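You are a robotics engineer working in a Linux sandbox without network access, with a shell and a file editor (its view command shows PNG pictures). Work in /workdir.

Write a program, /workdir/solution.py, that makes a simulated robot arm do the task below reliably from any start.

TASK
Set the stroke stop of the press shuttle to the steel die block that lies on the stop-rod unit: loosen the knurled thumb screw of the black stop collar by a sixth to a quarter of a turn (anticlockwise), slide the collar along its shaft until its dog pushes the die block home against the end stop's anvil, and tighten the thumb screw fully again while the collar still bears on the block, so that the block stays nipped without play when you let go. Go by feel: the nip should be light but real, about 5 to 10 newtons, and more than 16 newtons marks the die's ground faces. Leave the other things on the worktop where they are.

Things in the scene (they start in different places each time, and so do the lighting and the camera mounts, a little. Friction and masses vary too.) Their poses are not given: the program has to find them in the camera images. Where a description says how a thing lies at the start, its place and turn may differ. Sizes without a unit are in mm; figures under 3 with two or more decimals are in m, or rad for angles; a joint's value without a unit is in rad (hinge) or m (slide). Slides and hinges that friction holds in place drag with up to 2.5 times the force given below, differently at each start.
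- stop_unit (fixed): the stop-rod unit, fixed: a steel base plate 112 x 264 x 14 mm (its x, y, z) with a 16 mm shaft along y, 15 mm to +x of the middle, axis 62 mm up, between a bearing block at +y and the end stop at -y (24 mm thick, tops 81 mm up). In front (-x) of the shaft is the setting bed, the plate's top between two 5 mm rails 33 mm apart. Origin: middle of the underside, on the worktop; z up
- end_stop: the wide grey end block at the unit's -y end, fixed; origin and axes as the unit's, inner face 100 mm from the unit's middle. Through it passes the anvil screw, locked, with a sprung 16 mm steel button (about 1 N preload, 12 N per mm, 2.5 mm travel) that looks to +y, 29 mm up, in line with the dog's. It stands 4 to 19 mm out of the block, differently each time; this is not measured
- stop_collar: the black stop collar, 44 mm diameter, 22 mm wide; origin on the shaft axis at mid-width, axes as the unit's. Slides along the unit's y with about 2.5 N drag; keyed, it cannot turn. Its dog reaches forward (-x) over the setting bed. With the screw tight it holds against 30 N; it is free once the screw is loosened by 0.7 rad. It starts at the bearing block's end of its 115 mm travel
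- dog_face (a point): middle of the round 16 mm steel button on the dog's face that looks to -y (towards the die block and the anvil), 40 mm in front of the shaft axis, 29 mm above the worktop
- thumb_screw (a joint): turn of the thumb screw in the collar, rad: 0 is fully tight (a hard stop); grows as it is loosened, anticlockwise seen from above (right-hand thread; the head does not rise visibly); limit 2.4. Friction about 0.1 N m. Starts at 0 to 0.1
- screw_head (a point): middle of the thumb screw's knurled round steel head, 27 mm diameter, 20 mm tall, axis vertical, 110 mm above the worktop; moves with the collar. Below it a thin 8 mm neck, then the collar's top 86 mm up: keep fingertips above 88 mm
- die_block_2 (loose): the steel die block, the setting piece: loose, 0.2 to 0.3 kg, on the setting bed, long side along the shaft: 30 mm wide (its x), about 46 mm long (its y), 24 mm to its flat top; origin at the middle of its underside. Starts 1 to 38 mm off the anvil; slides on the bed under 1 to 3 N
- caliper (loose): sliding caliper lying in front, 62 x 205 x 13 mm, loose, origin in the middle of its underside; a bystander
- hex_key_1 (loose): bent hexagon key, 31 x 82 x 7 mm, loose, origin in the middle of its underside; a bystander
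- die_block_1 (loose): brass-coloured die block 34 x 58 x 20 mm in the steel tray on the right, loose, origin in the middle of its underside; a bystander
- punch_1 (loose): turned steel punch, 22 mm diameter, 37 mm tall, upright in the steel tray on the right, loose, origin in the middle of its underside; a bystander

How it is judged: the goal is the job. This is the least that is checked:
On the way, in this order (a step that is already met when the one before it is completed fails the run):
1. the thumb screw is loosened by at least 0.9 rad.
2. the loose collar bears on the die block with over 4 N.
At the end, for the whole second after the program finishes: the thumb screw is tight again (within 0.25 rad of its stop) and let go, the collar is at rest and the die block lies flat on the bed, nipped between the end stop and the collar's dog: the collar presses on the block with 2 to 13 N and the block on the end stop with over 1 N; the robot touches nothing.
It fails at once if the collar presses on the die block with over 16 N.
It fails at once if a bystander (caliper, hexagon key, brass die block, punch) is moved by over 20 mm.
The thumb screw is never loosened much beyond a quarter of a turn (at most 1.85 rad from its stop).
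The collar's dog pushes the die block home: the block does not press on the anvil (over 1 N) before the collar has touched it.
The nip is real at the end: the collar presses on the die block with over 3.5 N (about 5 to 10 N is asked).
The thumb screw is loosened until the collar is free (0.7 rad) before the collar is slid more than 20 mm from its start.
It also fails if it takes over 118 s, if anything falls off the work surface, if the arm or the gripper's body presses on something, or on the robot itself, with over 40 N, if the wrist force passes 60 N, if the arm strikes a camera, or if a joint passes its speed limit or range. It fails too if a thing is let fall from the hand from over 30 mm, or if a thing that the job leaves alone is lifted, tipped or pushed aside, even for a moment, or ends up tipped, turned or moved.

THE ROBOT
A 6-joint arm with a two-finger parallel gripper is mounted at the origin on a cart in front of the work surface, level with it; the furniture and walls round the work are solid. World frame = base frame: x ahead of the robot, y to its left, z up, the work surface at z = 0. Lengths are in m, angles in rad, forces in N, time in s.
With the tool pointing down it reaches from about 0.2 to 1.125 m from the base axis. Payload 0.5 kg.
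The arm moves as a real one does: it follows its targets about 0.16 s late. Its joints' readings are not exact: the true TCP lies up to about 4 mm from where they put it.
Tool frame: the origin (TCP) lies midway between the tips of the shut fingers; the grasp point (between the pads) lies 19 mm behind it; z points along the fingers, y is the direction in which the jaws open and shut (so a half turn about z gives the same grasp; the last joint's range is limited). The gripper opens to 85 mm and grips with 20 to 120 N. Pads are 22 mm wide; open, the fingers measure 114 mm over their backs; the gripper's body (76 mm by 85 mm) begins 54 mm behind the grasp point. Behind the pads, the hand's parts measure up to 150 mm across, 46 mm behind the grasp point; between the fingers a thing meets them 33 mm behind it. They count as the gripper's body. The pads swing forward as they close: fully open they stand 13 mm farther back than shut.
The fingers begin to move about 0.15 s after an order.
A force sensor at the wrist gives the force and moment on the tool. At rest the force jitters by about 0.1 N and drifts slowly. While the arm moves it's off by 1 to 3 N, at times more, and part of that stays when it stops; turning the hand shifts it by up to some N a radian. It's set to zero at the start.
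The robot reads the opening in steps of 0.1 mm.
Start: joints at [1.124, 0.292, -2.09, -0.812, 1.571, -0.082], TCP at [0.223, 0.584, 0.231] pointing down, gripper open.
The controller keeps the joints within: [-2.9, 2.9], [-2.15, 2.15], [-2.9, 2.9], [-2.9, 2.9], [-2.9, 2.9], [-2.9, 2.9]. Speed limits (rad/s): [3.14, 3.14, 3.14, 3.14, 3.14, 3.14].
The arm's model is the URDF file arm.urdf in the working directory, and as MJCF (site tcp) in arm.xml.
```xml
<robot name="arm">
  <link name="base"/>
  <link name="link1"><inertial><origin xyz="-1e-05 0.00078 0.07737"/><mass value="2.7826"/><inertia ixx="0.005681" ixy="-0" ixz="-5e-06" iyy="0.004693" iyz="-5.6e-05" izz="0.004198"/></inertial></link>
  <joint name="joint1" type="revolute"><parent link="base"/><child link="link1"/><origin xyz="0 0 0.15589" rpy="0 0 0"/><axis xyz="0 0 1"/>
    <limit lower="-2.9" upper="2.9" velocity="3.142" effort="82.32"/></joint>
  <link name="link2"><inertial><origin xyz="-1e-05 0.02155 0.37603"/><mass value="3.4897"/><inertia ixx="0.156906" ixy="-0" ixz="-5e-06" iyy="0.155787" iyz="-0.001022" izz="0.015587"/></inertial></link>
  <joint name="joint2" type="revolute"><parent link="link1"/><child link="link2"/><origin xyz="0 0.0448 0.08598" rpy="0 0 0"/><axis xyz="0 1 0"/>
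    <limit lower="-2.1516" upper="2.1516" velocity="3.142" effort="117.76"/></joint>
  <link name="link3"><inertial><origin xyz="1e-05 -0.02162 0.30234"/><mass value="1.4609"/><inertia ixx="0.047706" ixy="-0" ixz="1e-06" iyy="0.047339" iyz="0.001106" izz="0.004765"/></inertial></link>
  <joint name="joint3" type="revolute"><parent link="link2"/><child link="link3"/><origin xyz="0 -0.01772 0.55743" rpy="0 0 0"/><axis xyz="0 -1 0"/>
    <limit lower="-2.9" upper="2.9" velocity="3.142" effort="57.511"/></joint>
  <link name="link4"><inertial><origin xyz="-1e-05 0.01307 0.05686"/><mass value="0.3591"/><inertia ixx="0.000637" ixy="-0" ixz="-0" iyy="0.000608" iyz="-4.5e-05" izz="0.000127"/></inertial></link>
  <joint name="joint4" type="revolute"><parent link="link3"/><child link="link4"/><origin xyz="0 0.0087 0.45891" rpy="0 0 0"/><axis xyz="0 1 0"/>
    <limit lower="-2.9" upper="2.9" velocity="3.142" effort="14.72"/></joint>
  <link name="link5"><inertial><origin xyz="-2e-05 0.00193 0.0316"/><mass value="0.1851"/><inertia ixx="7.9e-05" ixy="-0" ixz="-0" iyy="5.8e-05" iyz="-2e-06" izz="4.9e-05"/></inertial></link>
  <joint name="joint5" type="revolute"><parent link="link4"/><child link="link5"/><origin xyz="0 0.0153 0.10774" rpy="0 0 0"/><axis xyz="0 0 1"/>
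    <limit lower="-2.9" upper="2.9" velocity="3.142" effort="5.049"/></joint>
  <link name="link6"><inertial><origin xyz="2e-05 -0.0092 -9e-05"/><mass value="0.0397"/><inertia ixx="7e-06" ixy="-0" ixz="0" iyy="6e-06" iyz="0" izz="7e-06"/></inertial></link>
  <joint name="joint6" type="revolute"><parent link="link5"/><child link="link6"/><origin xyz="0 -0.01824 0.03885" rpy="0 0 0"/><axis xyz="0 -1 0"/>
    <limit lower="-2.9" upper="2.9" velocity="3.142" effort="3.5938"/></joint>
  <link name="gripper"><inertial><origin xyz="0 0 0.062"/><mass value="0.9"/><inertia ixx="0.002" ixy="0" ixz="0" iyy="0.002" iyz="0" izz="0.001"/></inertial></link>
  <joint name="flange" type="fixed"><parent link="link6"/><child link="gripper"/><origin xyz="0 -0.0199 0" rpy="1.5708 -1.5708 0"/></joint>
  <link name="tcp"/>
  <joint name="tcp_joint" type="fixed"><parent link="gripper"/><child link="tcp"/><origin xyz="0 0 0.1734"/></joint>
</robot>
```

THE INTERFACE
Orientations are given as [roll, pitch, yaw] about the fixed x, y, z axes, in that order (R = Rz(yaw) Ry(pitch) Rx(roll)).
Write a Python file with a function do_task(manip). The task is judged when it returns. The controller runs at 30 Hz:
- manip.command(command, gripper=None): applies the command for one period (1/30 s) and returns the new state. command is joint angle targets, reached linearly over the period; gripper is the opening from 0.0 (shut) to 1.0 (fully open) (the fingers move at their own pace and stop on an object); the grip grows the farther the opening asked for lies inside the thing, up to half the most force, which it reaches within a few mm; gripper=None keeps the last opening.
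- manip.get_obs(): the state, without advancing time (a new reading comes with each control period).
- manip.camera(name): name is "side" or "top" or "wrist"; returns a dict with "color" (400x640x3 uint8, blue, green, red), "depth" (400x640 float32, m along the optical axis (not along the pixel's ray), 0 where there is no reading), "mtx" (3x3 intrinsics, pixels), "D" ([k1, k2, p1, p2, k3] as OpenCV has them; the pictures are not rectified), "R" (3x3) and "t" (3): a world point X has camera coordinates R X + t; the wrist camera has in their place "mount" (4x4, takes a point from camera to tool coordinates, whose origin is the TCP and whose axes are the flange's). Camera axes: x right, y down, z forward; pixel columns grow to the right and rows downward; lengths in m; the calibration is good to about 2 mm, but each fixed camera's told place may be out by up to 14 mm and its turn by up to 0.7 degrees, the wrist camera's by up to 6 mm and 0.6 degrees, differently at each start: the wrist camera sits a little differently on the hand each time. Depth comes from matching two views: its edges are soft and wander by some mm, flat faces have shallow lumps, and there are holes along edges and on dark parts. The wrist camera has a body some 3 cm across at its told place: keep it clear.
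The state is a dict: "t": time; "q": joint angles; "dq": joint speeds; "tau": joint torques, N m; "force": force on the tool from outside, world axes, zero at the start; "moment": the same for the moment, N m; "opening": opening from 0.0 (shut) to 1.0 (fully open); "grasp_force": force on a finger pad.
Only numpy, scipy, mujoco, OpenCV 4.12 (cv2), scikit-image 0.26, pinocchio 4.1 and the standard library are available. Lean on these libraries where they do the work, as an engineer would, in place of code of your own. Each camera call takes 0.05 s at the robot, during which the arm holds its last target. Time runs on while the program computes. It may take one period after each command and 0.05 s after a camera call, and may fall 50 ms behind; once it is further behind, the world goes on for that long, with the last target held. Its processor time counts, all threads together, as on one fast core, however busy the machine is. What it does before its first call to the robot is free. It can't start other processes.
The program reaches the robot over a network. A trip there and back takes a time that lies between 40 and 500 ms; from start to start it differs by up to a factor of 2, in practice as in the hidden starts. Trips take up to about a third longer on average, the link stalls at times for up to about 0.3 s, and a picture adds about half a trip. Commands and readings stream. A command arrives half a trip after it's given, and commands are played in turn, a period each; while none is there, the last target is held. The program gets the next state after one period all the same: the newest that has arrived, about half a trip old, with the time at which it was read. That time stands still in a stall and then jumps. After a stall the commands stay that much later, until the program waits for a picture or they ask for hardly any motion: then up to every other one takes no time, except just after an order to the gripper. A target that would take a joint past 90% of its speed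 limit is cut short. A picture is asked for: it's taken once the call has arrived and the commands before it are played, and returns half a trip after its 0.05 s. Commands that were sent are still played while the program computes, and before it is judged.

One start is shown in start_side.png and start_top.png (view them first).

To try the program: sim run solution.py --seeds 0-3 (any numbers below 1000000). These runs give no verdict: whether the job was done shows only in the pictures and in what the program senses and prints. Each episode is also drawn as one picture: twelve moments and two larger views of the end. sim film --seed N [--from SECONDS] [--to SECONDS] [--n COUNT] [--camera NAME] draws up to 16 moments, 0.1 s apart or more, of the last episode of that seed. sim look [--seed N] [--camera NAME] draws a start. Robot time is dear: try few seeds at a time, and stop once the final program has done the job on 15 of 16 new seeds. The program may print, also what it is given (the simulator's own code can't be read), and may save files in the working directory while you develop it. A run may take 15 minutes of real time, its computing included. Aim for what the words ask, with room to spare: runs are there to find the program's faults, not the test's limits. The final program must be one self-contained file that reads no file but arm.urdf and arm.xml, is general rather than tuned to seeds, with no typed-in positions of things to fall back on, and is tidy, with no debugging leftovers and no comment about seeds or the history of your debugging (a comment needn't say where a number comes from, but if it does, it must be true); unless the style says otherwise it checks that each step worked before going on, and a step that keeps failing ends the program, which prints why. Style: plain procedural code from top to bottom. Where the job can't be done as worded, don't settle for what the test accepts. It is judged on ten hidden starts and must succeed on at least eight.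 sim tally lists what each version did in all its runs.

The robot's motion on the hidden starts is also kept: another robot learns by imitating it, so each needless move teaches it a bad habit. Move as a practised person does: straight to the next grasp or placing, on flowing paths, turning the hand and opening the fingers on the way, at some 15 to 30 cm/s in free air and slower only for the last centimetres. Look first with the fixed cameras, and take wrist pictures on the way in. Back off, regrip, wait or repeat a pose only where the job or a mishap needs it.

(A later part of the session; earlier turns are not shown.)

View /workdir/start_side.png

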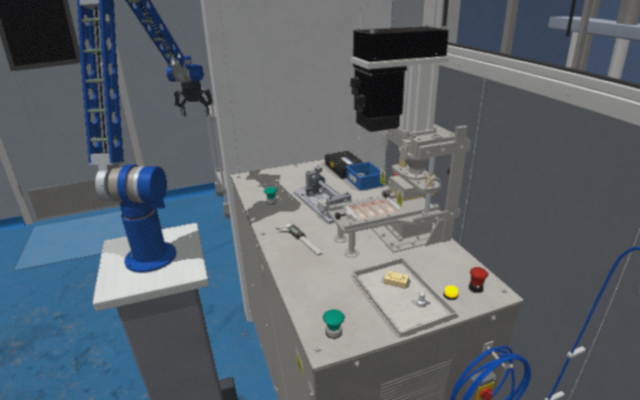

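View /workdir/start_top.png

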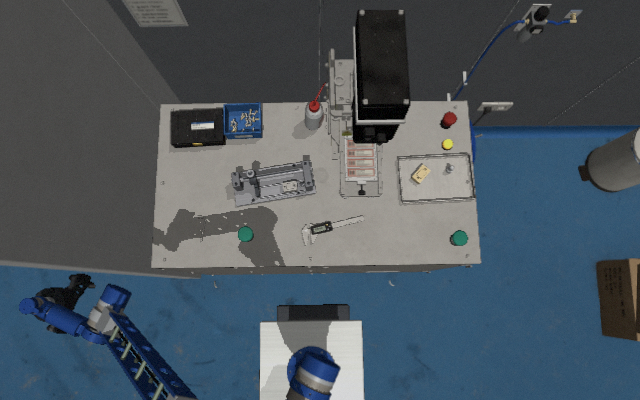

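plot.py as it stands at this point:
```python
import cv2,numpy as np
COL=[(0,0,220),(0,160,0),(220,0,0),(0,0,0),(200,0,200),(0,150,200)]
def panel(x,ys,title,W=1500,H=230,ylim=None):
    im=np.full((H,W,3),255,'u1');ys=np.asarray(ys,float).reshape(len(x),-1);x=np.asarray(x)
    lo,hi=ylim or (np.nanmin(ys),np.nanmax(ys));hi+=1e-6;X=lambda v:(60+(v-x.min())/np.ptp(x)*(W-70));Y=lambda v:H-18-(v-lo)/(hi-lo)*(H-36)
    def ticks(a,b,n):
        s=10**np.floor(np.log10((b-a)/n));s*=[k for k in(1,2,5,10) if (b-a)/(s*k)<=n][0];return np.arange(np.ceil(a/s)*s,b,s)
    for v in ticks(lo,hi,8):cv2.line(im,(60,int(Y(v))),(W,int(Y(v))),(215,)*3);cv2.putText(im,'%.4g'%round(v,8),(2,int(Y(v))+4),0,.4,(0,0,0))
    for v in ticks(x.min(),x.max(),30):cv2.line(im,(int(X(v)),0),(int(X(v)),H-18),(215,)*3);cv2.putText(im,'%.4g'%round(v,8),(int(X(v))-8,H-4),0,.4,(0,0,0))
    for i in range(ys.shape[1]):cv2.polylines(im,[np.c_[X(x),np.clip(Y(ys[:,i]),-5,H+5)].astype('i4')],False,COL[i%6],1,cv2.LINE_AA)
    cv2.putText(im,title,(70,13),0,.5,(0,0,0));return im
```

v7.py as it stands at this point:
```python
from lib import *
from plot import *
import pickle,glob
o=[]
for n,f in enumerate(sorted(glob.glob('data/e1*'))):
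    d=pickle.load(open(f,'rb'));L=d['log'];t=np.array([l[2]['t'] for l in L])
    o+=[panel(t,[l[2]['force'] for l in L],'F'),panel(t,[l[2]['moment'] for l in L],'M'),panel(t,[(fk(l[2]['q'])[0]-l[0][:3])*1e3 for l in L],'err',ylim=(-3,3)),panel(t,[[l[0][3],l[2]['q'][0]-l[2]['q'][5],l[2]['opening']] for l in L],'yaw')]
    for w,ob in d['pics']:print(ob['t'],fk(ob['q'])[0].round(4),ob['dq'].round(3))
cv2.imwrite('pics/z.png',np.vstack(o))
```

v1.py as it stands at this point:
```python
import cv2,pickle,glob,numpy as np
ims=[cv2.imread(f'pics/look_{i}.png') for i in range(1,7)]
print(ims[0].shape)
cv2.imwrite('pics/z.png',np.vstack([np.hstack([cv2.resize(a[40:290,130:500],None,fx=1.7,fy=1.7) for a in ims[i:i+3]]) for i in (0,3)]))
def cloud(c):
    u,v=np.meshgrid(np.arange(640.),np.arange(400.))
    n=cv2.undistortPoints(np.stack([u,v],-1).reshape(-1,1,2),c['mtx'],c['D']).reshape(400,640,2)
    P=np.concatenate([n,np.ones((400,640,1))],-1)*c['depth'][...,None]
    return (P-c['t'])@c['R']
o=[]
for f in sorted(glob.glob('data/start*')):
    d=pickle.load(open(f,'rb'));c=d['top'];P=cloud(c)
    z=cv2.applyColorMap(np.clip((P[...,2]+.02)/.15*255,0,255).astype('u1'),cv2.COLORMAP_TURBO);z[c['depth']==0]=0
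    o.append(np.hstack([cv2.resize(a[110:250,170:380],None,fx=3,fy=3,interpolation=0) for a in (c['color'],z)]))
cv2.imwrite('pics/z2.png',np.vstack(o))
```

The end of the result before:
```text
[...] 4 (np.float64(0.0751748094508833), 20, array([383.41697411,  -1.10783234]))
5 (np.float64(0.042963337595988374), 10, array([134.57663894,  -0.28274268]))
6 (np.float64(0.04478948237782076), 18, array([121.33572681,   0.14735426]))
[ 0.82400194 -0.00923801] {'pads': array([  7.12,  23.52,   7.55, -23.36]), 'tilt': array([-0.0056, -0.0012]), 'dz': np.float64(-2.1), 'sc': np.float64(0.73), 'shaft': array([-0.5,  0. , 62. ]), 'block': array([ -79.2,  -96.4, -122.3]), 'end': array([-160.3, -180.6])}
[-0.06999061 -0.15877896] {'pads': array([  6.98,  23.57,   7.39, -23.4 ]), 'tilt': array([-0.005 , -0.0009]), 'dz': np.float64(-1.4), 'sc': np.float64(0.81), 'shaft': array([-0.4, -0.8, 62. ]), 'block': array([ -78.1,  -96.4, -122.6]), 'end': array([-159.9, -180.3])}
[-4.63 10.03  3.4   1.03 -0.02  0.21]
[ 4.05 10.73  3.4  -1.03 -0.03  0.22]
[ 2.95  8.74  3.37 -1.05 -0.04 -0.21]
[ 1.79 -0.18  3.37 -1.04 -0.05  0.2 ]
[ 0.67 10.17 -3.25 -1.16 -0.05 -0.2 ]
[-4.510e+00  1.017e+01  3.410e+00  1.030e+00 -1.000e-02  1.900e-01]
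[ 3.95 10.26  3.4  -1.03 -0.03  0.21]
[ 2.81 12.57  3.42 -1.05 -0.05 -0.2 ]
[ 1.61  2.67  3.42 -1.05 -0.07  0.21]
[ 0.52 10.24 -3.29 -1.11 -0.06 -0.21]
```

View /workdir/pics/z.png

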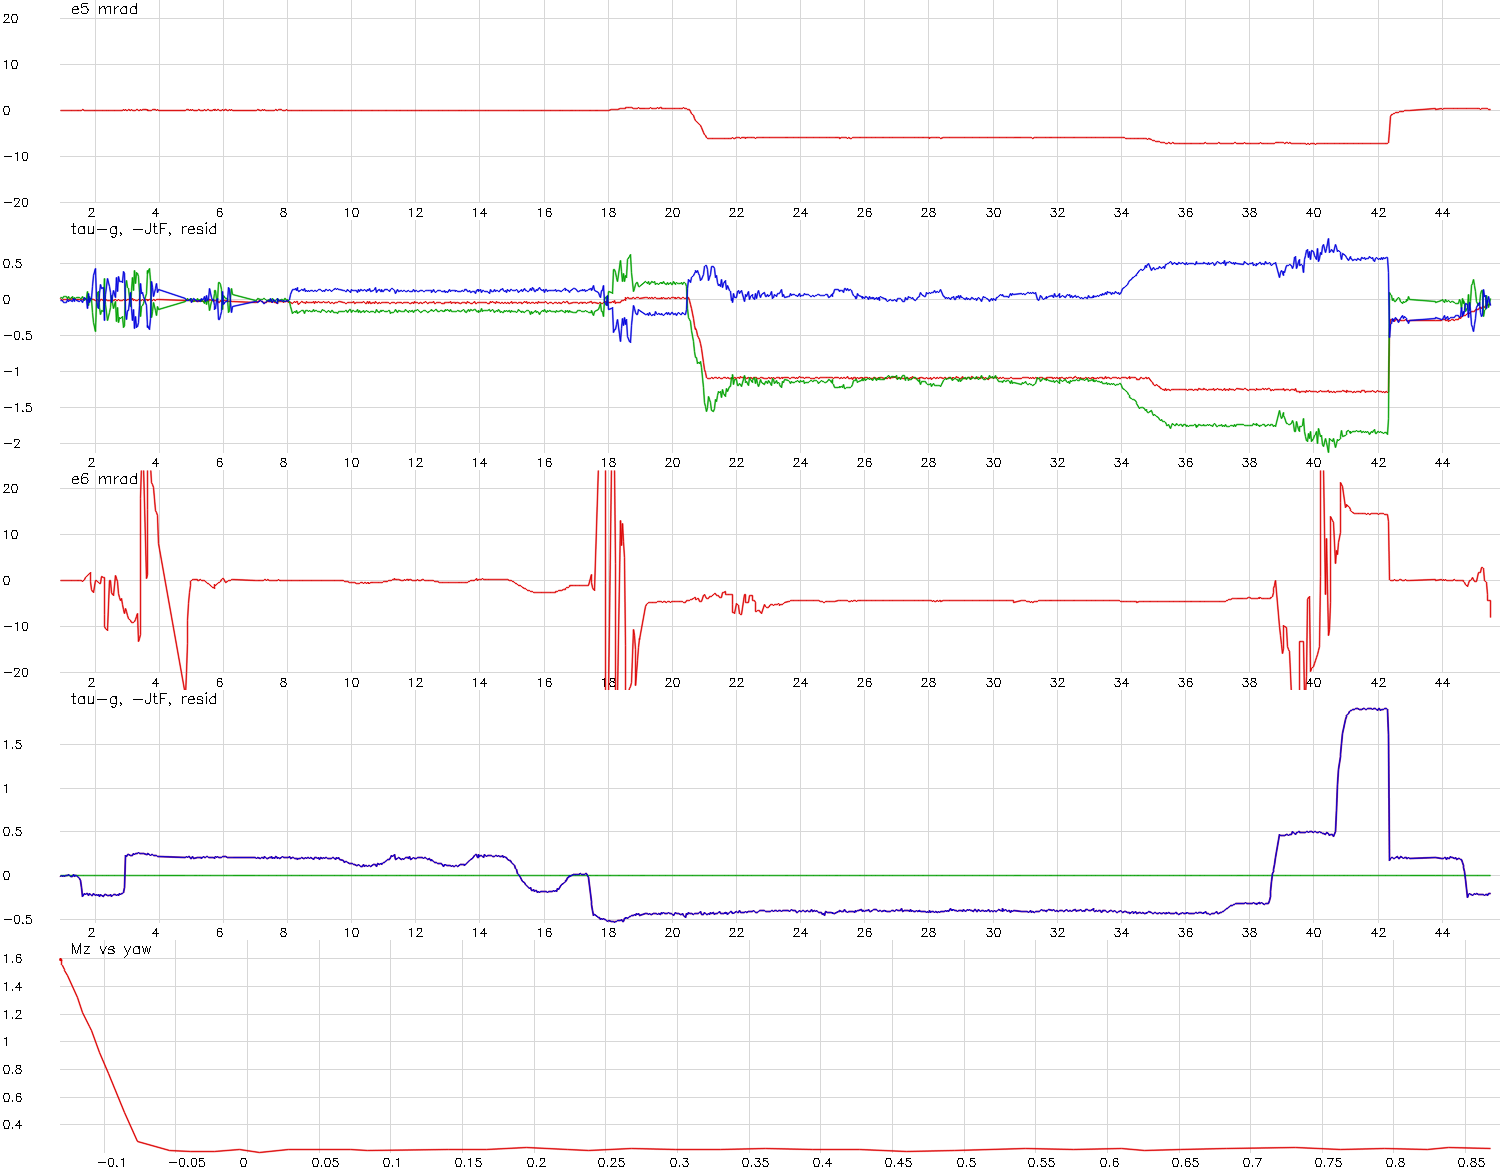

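```bash
cd /workdir; cat > solution.py <<'E'
"""Set the stop collar of the stop-rod unit to the die block.

The top camera finds the unit and one wrist picture measures it. The hand then takes the
thumb screw's head and keeps it for the whole job: loosen, slide, nip by feel, tighten.

A hand pose is [x, y, z, yaw] with the tool pointing down. Units are m, rad, N and s.
"""
import cv2
import mujoco
import numpy as np
from scipy.ndimage import map_coordinates
from scipy.optimize import least_squares

DT = 1 / 30
TRIES = 3
MODEL = mujoco.MjModel.from_xml_path("arm.xml")
DATA = mujoco.MjData(MODEL)

# The unit's shape in its own frame, as boxes (x from, x to, y from, y to, top).
UNIT_BOXES = [
    (-0.056, 0.056, -0.132, 0.132, 0.014),  # base plate
    (0.007, 0.023, -0.100, 0.100, 0.070),   # shaft
    (-0.045, 0.040, -0.124, -0.100, 0.081),  # end stop
    (-0.010, 0.040, 0.100, 0.124, 0.081),   # bearing block
    (0.002, 0.028, 0.047, 0.073, 0.120),    # screw head, collar at its start
]
HEAD_IN_UNIT = np.array([0.015, 0.060])
HEAD_TOP = 0.120
HEAD_DISC_RADIUS = 0.0064    # the dark disc on top of the head
SHAFT_HEIGHT, SHAFT_RADIUS = 0.062, 0.008
DOG_REACH, DOG_LEAD = 0.040, 0.013   # dog face from the screw's axis: across, along the shaft
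BLOCK_LENGTH = 0.046

# Hand.
STROKE, PAD_HALF_WIDTH = 0.085, 0.011
OPEN, SHUT = 0.55, 0.2
LOOK_OFFSET, LOOK_HEIGHT = np.array([-0.030, -0.015]), 0.170   # offset from the head, unit axes
GRIP_HEIGHT = 0.098

# While the hand holds something fixed, each joint acts as a spring with dry friction.
JOINT_STIFFNESS = np.array([1190.0, 1700.0, 780.0, 380.0, 135.0, 120.0])   # N m / rad
JOINT_FRICTION = np.array([4.5, 10.0, 3.2, 1.0, 0.3, 0.2])                 # N m

LOOSEN_TURN = 1.2
NIP = 8.0             # dog on block; the bed's friction takes 1 to 3 N of it
TIGHT_MOMENT = 0.45   # well above the screw's running friction


# ---------------------------------------------------------------- kinematics

def rotation(yaw):
    c, s = np.cos(yaw), np.sin(yaw)
    return np.array([[c, -s, 0], [s, c, 0], [0, 0, 1]])


def tool_frame(q):
    DATA.qpos[:] = q
    mujoco.mj_kinematics(MODEL, DATA)
    return DATA.site_xpos[0].copy(), DATA.site_xmat[0].reshape(3, 3).copy()


def hand_pose(q):
    position, axes = tool_frame(q)
    return np.r_[position, np.arctan2(axes[1, 0], axes[0, 0])]


def jacobian(q):
    tool_frame(q)
    mujoco.mj_comPos(MODEL, DATA)
    jac = np.zeros((6, 6))
    mujoco.mj_jacSite(MODEL, DATA, jac[:3], jac[3:], 0)
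    return jac


def gravity_torque(q):
    DATA.qpos[:] = q
    mujoco.mj_forward(MODEL, DATA)
    return DATA.qfrc_bias.copy()


def solve_joints(pose, q):
    wanted = rotation(pose[3]) @ np.diag([1.0, -1.0, -1.0])
    for _ in range(4):
        position, axes = tool_frame(q)
        error = np.r_[pose[:3] - position, cv2.Rodrigues(wanted @ axes.T)[0].ravel()]
        q = q + np.linalg.solve(jacobian(q), error)
    return q


# ---------------------------------------------------------------- vision

def require(condition, problem):
    if not condition:
        raise RuntimeError(problem)


def camera_points(picture):
    """The pixels that have a depth, as points in camera coordinates."""
    rows, columns = np.nonzero(picture["depth"] > 0)
    require(len(rows) > 10000, "the picture has no depth")
    pixels = np.c_[columns, rows].astype(float)[:, None]
    rays = cv2.undistortPoints(pixels, picture["mtx"], picture["D"])[:, 0]
    return np.c_[rays, np.ones(len(rays))] * picture["depth"][rows, columns, None]


def fit_worktop(points):
    """(a, b, c) of the plane z = a x + b y + c through the points near z = 0."""
    near = points[abs(points[:, 2]) < 0.035][::7]
    require(len(near) > 200, "the worktop is not in view")
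    terms = np.c_[near[:, :2], np.ones(len(near))]
    flat = abs(near[:, 2] - np.median(near[:, 2])) < 0.010
    for tolerance in (0.006, 0.004, 0.003, 0.003):
        plane = np.linalg.lstsq(terms[flat], near[flat, 2], rcond=None)[0]
        flat = abs(terms @ plane - near[:, 2]) < tolerance
    return plane


def find_unit(picture):
    """Rough place of the screw head and yaw of the unit: its shape matched to a height map."""
    points = (camera_points(picture) - picture["t"]) @ picture["R"]
    cell, corner, half = 0.005, np.array([0.2, -0.7]), 30
    heights = np.zeros((180, 280), np.float32)
    index = np.round((points[:, :2] - corner) / cell).astype(int)
    keep = ((index >= 0) & (index < heights.shape)).all(1) & (abs(points[:, 2] - 0.1) < 0.2)
    points, index = points[keep], index[keep]
    plane = fit_worktop(points)
    np.maximum.at(heights, tuple(index.T), points[:, 2] - points[:, :2] @ plane[:2] - plane[2])
    heights = cv2.GaussianBlur(heights, (0, 0), 1)

    grid = np.moveaxis(np.mgrid[-half:half + 1, -half:half + 1], 0, -1) * cell
    matches = []
    for yaw in np.arange(-1.2, 1.21, 0.05):
        x, y = np.moveaxis(grid @ rotation(yaw)[:2, :2], -1, 0)
        shape = np.zeros(x.shape, np.float32)
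        for x0, x1, y0, y1, top in UNIT_BOXES:
            shape[(x > x0) & (x < x1) & (y > y0) & (y < y1)] = top
        mask = ((abs(x) < 0.070) & (abs(y) < 0.145)).astype(np.float32)
        misfit = cv2.matchTemplate(heights, cv2.GaussianBlur(shape, (0, 0), 1), cv2.TM_SQDIFF,
                                   mask=mask) / mask.sum()
        matches.append((misfit.min(), yaw, np.unravel_index(misfit.argmin(), misfit.shape)))
    misfit, yaw, place = min(matches)
    require(misfit < 0.016 ** 2, "nothing in the top picture has the unit's shape")
    return corner + (np.array(place) + half) * cell + rotation(yaw)[:2, :2] @ HEAD_IN_UNIT, yaw


def mount_error(tool_points, opening):
    """How far the wrist camera sees the finger pads from where they are, in tool axes."""
    x, y, z = tool_points.T
    pads = []
    for side in (1, -1):
        pad = tool_points[(abs(z + 0.028) < 0.010) & (abs(x) < 0.020)
                          & (abs(side * y - opening * STROKE / 2) < 0.015)]
        require(len(pad) > 100, "a finger pad is not in the wrist picture")
        behind_edge = np.percentile(pad[:, 0], 85) - pad[:, 0]
        face = pad[(behind_edge > 0.004) & (behind_edge < 0.014), 1]
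        face_y = np.median(face[abs(face - np.median(face)) < 0.001])
        edge_x = np.median(pad[abs(side * (pad[:, 1] - face_y) - 0.0025) < 0.0015, 0])
        pads.append((edge_x - PAD_HALF_WIDTH, face_y, 0))
    error = np.mean(pads, 0)
    require(np.linalg.norm(error) < 0.010, "the finger pads are not seen where they should be")
    return error


def wrist_view(picture, obs, around):
    """World points and camera pose of a wrist picture, trued up by the pads and the worktop."""
    seen = camera_points(picture)
    mount_axes, mount_place = picture["mount"][:3, :3], picture["mount"][:3, 3]
    mount_place = mount_place - mount_error(seen @ mount_axes.T + mount_place, obs["opening"])
    tcp, tool_axes = tool_frame(obs["q"])
    axes, place = tool_axes @ mount_axes, tcp + tool_axes @ mount_place
    points = seen @ axes.T + place
    nearby = np.linalg.norm(points[:, :2] - around, axis=1) < 0.25
    plane = fit_worktop(points[nearby])

    level = cv2.Rodrigues(np.array([-plane[1], plane[0], 0]))[0]
    pads = tcp + tool_axes @ [0, 0, -0.028]
    axes, place = level @ axes, pads + level @ (place - pads)
    place[2] -= plane @ np.r_[pads[:2], 1]
    return seen[nearby] @ axes.T + place, axes, place


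def find_head(picture, points, axes, place, around):
    """Centre of the screw head: roughly from its height, exactly from the dark disc on it."""
    top = points[(np.linalg.norm(points[:, :2] - around, axis=1) < 0.05)
                 & (abs(points[:, 2] - HEAD_TOP) < 0.003)]
    require(len(top) > 300, "the screw head is not in the wrist picture")
    centre = np.median(top, 0)
    brightness = np.log(picture["color"].mean(2) + 5)
    angles = np.linspace(0, 2 * np.pi, 48, endpoint=False)
    ring = np.c_[np.cos(angles), np.sin(angles), 0 * angles]
    for step in (0.0004, 0.00008):
        shifts = np.arange(-7, 8) * step
        candidates = centre + np.stack(np.meshgrid(shifts, shifts, [0]), -1).reshape(-1, 3)
        rings = []
        for radius in (HEAD_DISC_RADIUS - 0.0006, HEAD_DISC_RADIUS + 0.0006):
            seen = ((candidates[:, None] + radius * ring).reshape(-1, 3) - place) @ axes
            pixels = cv2.projectPoints(seen, np.zeros(3), np.zeros(3), picture["mtx"], picture["D"])[0]
            rings.append(map_coordinates(brightness, pixels[:, 0].T[::-1], order=1))
        contrast = np.sqrt(np.clip(rings[1] - rings[0], 0, 0.8)).reshape(len(candidates), -1).mean(1)
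        centre = candidates[contrast.argmax()]
    return centre[:2] if contrast.max() > 0.3 else np.median(top[:, :2], 0)


def measure_unit(picture, obs, rough_head, rough_yaw):
    """The head's place, the unit's axes, and the collar's travel to the block and to home."""
    points, axes, place = wrist_view(picture, obs, rough_head)
    head = find_head(picture, points, axes, place, rough_head)
    points = points - np.r_[head, 0]

    x, y, z = (points @ rotation(rough_yaw)).T
    shaft = (abs(x) < 0.025) & (abs(y + 0.078) < 0.058) & (abs(z - SHAFT_HEIGHT - 0.006) < 0.005)
    require(shaft.sum() > 300, "the shaft is not in the wrist picture")
    x, y, z = x[shaft], y[shaft], z[shaft]
    offset, slope, _ = least_squares(
        lambda v: np.hypot(x - v[0] - v[1] * y, z - v[2]) - SHAFT_RADIUS, [0, 0, SHAFT_HEIGHT],
        loss="cauchy", f_scale=0.0004, x_scale=[1, 10, 1]).x
    require(abs(offset) < 0.003, "the screw head is not seen over the shaft")
    yaw = rough_yaw - np.arctan(slope)

    x, y, z = (points @ rotation(yaw)).T
    ahead = np.sort(-y[(abs(x + DOG_REACH) < 0.005) & (abs(z - 0.032) < 0.010) & (y < -0.030)])
    require(len(ahead) > 200, "the die block is not in the wrist picture")
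    block_face = ahead[10]
    ahead = -y[(abs(x + DOG_REACH) < 0.005) & (abs(z - 0.030) < 0.007)
               & (-y > block_face + BLOCK_LENGTH) & (-y < 0.165)]
    require(len(ahead) > 10, "the anvil is not in the wrist picture")
    anvil_face = np.percentile(ahead, 15)
    to_home = anvil_face - BLOCK_LENGTH - DOG_LEAD
    require(0.075 < to_home < 0.105, "the anvil is not seen where it can be")
    return {"head": head, "yaw": yaw, "axes": rotation(yaw),
            "to_block": block_face - DOG_LEAD, "to_home": to_home}


def look(manip, camera, read):
    """Take a picture and read it; take another if it cannot be read."""
    for _ in range(TRIES):
        try:
            return read(manip.camera(camera), manip.get_obs())
        except RuntimeError as error:
            problem = error
    raise problem


# ---------------------------------------------------------------- motion and feel

def send(arm, pose, gripper=None):
    """Command one period; arm["trim"] is extra joint torque, applied through the joints' spring."""
    arm["pose"] = np.array(pose)
    arm["q"] = solve_joints(arm["pose"], arm["q"])
    arm["obs"] = arm["manip"].command(arm["q"] + arm["trim"] / JOINT_STIFFNESS, gripper)


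def hold(arm, seconds, gripper=None):
    for _ in range(round(seconds / DT)):
        send(arm, arm["pose"], gripper)


def wait_for(arm, condition, seconds):
    for _ in range(round(seconds / DT)):
        if condition(arm["obs"]):
            return True
        send(arm, arm["pose"])
    return False


def progress(distance, speed, ramp_up, ramp_down):
    """Share of a move done after each period: smooth ramps with a steady speed between."""
    duration = max(distance / speed + (ramp_up + ramp_down) / 2, ramp_up + ramp_down)
    t = np.linspace(0, duration, round(duration / DT) + 2)[1:-1]
    pace = np.sin(np.pi / 2 * np.minimum(1, np.minimum(t / ramp_up, (duration - t) / ramp_down))) ** 2
    return np.cumsum(pace) / pace.sum()


def curve(start, via, goal, speed, ramp_up, ramp_down):
    """Poses, one a period, along the Bezier curve from start towards via and on to goal."""
    u = np.linspace(0, 1, 200)[:, None]
    poses = (1 - u) ** 2 * start + 2 * u * (1 - u) * via + u ** 2 * goal
    along = np.r_[0, np.cumsum(np.linalg.norm(np.diff(poses[:, :3], axis=0), axis=1))]
    stations = progress(along[-1], speed, ramp_up, ramp_down) * along[-1]
    return np.array([np.interp(stations, along, column) for column in poses.T]).T


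def zero_force_sensor(arm, start_yaw):
    """The sensor's bias turns with the hand: find it from a reading in free air after a turn."""
    turn = np.exp(1j * hand_pose(arm["obs"]["q"])[3]) - np.exp(1j * start_yaw)
    bias = complex(*arm["obs"]["force"][:2]) * turn.conjugate() / max(abs(turn) ** 2, 0.1)
    arm["bias"] = np.array([bias.real, bias.imag, 0])
    arm["zero"] = rotation(start_yaw) @ arm["bias"]


def force(arm, unit):
    """Force on the hand in the unit's axes; y is the resistance to the slide."""
    bias = rotation(hand_pose(arm["obs"]["q"])[3]) @ arm["bias"] - arm["zero"]
    return (arm["obs"]["force"] - bias) @ unit["axes"]


def travel(pose, unit):
    return (unit["head"] - pose[:2]) @ unit["axes"][:2, 1]


def joint_rates(arm, unit):
    """Joint motion per metre of slide."""
    return np.linalg.solve(jacobian(arm["q"]), np.r_[-unit["axes"][:, 1], 0, 0, 0])


def sliding_trim(arm, unit):
    """Torques that carry most of the joints' own friction, so that it does not load the screw."""
    friction = 0.9 * JOINT_FRICTION * np.tanh(joint_rates(arm, unit) / 0.05)
    return friction - arm["preload"] + jacobian(arm["q"])[:3].T @ unit["axes"] @ arm["yield"]


def slide_by(arm, unit, distance):
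    """One period of sliding, giving way to forces across the shaft."""
    arm["yield"] = np.clip(arm["yield"] + 0.5 * DT * force(arm, unit) * [1, 0, 1], -10, 10)
    arm["trim"] = sliding_trim(arm, unit)
    send(arm, arm["pose"] - distance * np.r_[unit["axes"][:, 1], 0])
    require(np.linalg.norm(force(arm, unit)) < 35, "the collar jams")


def holds_head(obs):
    return obs["grasp_force"] > 30 and abs(obs["opening"] * STROKE - 0.026) < 0.005


# ---------------------------------------------------------------- the steps

def approach(arm, head, yaw):
    """Swing to the looking pose and note by how many periods the readings trail the commands."""
    goal = np.r_[head + rotation(yaw)[:2, :2] @ LOOK_OFFSET, LOOK_HEIGHT, yaw]
    # Sideways first and the turn later: a wall ends just ahead of the hand's start.
    via = arm["pose"] + [-0.03, goal[1] - arm["pose"][1], 0, 0]
    path = curve(arm["pose"], via, goal, 0.30, 0.5, 0.7)
    lags = []
    for i, pose in enumerate(path):
        send(arm, pose, OPEN)
        lags.append(i - np.linalg.norm(path[:, :3] - hand_pose(arm["obs"]["q"])[:3], axis=1).argmin())
    arm["lag"] = int(np.median(lags[len(lags) // 2:]))
    hold(arm, 0.35)


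def grip_head(arm, unit):
    goal = np.r_[unit["head"], GRIP_HEIGHT, unit["yaw"]]
    via = np.r_[unit["head"], LOOK_HEIGHT - 0.015, unit["yaw"]]
    for pose in curve(arm["pose"], via, goal, 0.15, 0.3, 0.6):
        send(arm, pose)
        require(abs(arm["obs"]["force"][2]) < 15, "the fingers met something on the way down")
    hold(arm, 0.1)
    send(arm, goal, SHUT)
    require(wait_for(arm, holds_head, 2.5), "the fingers did not close on the screw head")
    hold(arm, 0.1)
    # The servos keep the torque they had when the hand took hold.
    obs = arm["obs"]
    arm["preload"] = obs["tau"] - gravity_torque(obs["q"]) - JOINT_STIFFNESS * (arm["q"] - obs["q"])


def loosen_screw(arm, unit):
    start = arm["pose"]
    trim = sliding_trim(arm, unit)
    for share in progress(LOOSEN_TURN, 1.4, 0.3, 0.4):
        arm["trim"] = share * trim
        send(arm, start + [0, 0, 0, share * LOOSEN_TURN])
        require(abs(arm["obs"]["moment"][2]) < 1.0, "the thumb screw does not turn")
    require(wait_for(arm, lambda obs: hand_pose(obs["q"])[3] > start[3] + 0.9, 2.0),
            "the hand did not turn the thumb screw far enough")
    require(holds_head(arm["obs"]), "the screw head slipped out of the fingers")


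def slide_home(arm, unit):
    """Slide until the block is about to meet the anvil; returns the bare collar's drag."""
    drags = []
    for share in np.diff(progress(unit["to_home"], 0.06, 0.4, 0.9), prepend=0):
        slide_by(arm, unit, share * unit["to_home"])
        if 0.008 < travel(hand_pose(arm["obs"]["q"]), unit) < unit["to_block"] - 0.004:
            drags.append(force(arm, unit)[1])
    require(len(drags) > 3 and np.mean(drags) < 10, "the collar does not slide freely")
    return np.mean(drags)


def nip_block(arm, unit, drag):
    """Push on until the dog presses with NIP, counting the commands still under way as force."""
    stiffness = JOINT_STIFFNESS[:5] @ joint_rates(arm, unit)[:5] ** 2
    window = arm["lag"] + 3
    steps, nips = [], []
    for _ in range(round(20 / DT)):
        nips.append(force(arm, unit)[1] - drag)
        nip = np.mean(nips[-4:])
        under_way = stiffness * sum(steps[-window:])
        if len(steps) > window and nip > NIP - 1.0 and under_way < 1.0:
            break
        steps.append(np.clip(4 * (NIP - nip - under_way) / stiffness, 0, 0.005) * DT)
        slide_by(arm, unit, steps[-1])
    reached = travel(hand_pose(arm["obs"]["q"]), unit)
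    require(NIP - 1.0 < nip < 13, f"the nip came to {nip:.1f} N")
    require(abs(reached - unit["to_home"]) < 0.006, "the collar stopped away from the block's home")
    return nip


def tighten_screw(arm, unit):
    """Turn back to where the screw started, then on slowly until its stop is felt."""
    start = arm["pose"]
    creep = 0.07 * DT
    shares = progress(LOOSEN_TURN, 1.2, 0.4, 0.5)
    for i, share in enumerate(shares):
        turn = share * (LOOSEN_TURN - creep * len(shares)) + creep * i
        send(arm, start - [0, 0, 0, turn])
    while arm["obs"]["moment"][2] < TIGHT_MOMENT:
        require(arm["pose"][3] > unit["yaw"] - 0.5, "the thumb screw does not come to its stop")
        send(arm, arm["pose"] - [0, 0, 0, creep])
    require(hand_pose(arm["obs"]["q"])[3] < unit["yaw"] + 0.1, "the thumb screw binds before its stop")


def let_go(arm):
    """Take the strain out of the arm while the fingers open, then lift the hand clear."""
    start, trim = arm["pose"], arm["trim"]
    relaxed = hand_pose(arm["obs"]["q"])
    for share in progress(0, 1, 0.15, 0.15):
        arm["trim"] = (1 - share) * trim
        send(arm, start + share * (relaxed - start), OPEN if share > 0.5 else None)
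    require(wait_for(arm, lambda obs: obs["opening"] * STROKE > 0.032, 2.5), "the fingers did not open")
    lift = np.array([0, 0, 0.07, 0])
    for pose in curve(relaxed, relaxed + lift / 2, relaxed + lift, 0.2, 0.3, 0.4):
        send(arm, pose)
    hold(arm, 0.2)


def do_task(manip):
    obs = manip.get_obs()
    arm = {"manip": manip, "obs": obs, "q": np.array(obs["q"]), "pose": hand_pose(obs["q"]),
           "trim": np.zeros(6), "yield": np.zeros(3)}
    start_yaw = arm["pose"][3]
    try:
        head, yaw = look(manip, "top", lambda picture, _: find_unit(picture))
        approach(arm, head, yaw)
        unit = look(manip, "wrist", lambda picture, obs: measure_unit(picture, obs, head, yaw))
        arm["obs"] = manip.get_obs()
        zero_force_sensor(arm, start_yaw)
        grip_head(arm, unit)
        loosen_screw(arm, unit)
        drag = slide_home(arm, unit)
        nip = nip_block(arm, unit, drag)
        tighten_screw(arm, unit)
        let_go(arm)
    except RuntimeError as problem:
        print(f"Stopped: {problem}.")
        return
    print(f"Stop set: nip {nip:.1f} N over a collar drag of {drag:.1f} N, thumb screw tight.")
E
cat > dev.py <<'E'
import pickle, time, sys
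exec(open('solution.py').read())
_task=do_task
REC=dict(log=[],pics=[],marks={})
_send=send
def send(arm,pose,gripper=None):
    _send(arm,pose,gripper);REC['log'].append((arm['pose'],arm['q']+arm['trim']/JOINT_STIFFNESS,arm['obs']));REC['arm']={k:v for k,v in arm.items() if k!='manip'}
def _wrap(n):
    f=globals()[n]
    def g(*a):
        i=len(REC['log']);r=f(*a);REC['marks'][n]=(i,len(REC['log']),r);return r
    globals()[n]=g
for n in 'find_unit measure_unit grip_head loosen_screw slide_home nip_block tighten_screw let_go'.split():_wrap(n)
class M:
    def __init__(s,m):s.m=m;s.command=m.command;s.get_obs=m.get_obs
    def camera(s,n):
        p=s.m.camera(n);REC['pics'].append((n,p,s.m.get_obs()));return p
def do_task(manip):
    m=M(manip);name='data/r_%d.pkl'%int(time.time()*1e4)
    try:
        _task(m);m.camera('wrist')
    finally:pickle.dump(REC,open(name,'wb'));print(name)
E
cat > show.py <<'E'
from solution import *
from plot import *
import pickle,glob,sys
fs=sorted(glob.glob('data/r_*'))[-int(sys.argv[1]):];o=[]
for f in fs:
    d=pickle.load(open(f,'rb'));m=d['marks'];arm=d['arm']
    if 'measure_unit' not in m:print(f,'no unit');continue
    u=m['measure_unit'][2];L=d['log'];t=np.array([l[2]['t'] for l in L]);F=np.array([force(dict(arm,obs=l[2]),u) for l in L]);P=np.array([hand_pose(l[2]['q']) for l in L]);s=np.array([travel(p,u) for p in P])*1e3;Mz=np.array([l[2]['moment'][2] for l in L]);yaw=P[:,3]-u['yaw']
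    k=slice(m['grip_head'][0],None);drag=m['slide_home'][2] if 'slide_home' in m else 0
    print(f,'head',u['head'].round(3),'yaw %.2f block %.1f home %.1f lag %d drag %.2f'%(u['yaw'],u['to_block']*1e3,u['to_home']*1e3,arm['lag'],drag),'maxMz %.2f T %.1f'%(Mz.max(),t[-1]))
    a=panel(t[k],np.c_[F[k],yaw[k]*5,Mz[k]*5,s[k]/10],f+' F,5yaw,5Mz,s/10',W=1100,H=330,ylim=(-8,18))
    e=m.get('tighten_screw',(0,len(L)))[1];kk=(s>u['to_home']*1e3-8)&(np.arange(len(L))<e)
    b=panel(s[kk]-u['to_home']*1e3,F[kk,1]-drag,'Fy-drag vs s-home',W=600,H=330,ylim=(-1,12)) if kk.sum()>3 else np.zeros((330,600,3),'u1')
    o.append(np.hstack([a,b]))
cv2.imwrite('pics/z.png',np.vstack(o))
E
cat > t0.py <<'E'
from solution import *
import pickle,glob,time
for f in sorted(glob.glob('data/e2*')):
    d=pickle.load(open(f,'rb'));t=time.process_time();print(measure_unit(*d['pics'][0],np.array([.645,.145]),-.24),time.process_time()-t,d['unit'])
for f in sorted(glob.glob('data/start*')):
    t=time.process_time();print(find_unit(pickle.load(open(f,'rb'))['top']),time.process_time()-t)
E
python3 t0.py && sim run dev.py --seeds 1-2 && python3 show.py 2
```

View /workdir/pics/z.png

```text
{'head': array([0.63574267, 0.13845616]), 'yaw': np.float64(-0.2611808905239863), 'axes': array([[ 0.96608572,  0.25822157,  0.        ],
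       [-0.25822157,  0.96608572,  0.        ],
       [ 0.        ,  0.        ,  1.        ]]), 'to_block': np.float64(0.06535785324491053), 'to_home': np.float64(0.09263680575258207)} 0.17978548000000005 (array([0.63493936, 0.13872458, 0.12016308]), np.float64(-0.26156610544171255))
(array([0.6319825, 0.2056747]), np.float64(0.050000000000001155)) 0.5379664499999999
(array([0.59706126, 0.12788739]), np.float64(-0.29999999999999916)) 0.47087696899999987
(array([0.64937792, 0.14442369]), np.float64(-0.2499999999999991)) 0.47041793
(array([0.60659883, 0.37175299]), np.float64(0.3000000000000014)) 0.4735381900000002
seed 1: ran (21.43 s, 0.28 s of it while the program computed)
  peaks (forces smoothed over 0.04 s; joint_speed as a share of its limit): {'wrist_N': 42.55, 'joint_speed': 0.42}
  printed:
    Stop set: nip 7.0 N over a collar drag of 2.9 N, thumb screw tight.
    data/r_17992138352658.pkl
seed 2: ran (18.99 s, 0.26 s of it while the program computed)
  peaks (forces smoothed over 0.04 s; joint_speed as a share of its limit): {'wrist_N': 22.07, 'joint_speed': 0.42}
  printed:
    Stop set: nip 7.1 N over a collar drag of 2.8 N, thumb screw tight.
    data/r_17992138352419.pkl
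seed 1 drawn, picture: /workdir/pics/film_9_1.png
seed 2 drawn, picture: /workdir/pics/film_9_2.png
2 run
data/r_17992138352419.pkl head [0.636 0.138] yaw -0.26 block 65.3 home 92.8 lag 19 drag 2.75 maxMz 1.29 T 16.6
data/r_17992138352658.pkl head [0.616 0.357] yaw 0.26 block 70.6 home 88.2 lag 23 drag 2.89 maxMz 1.09 T 18.9
```

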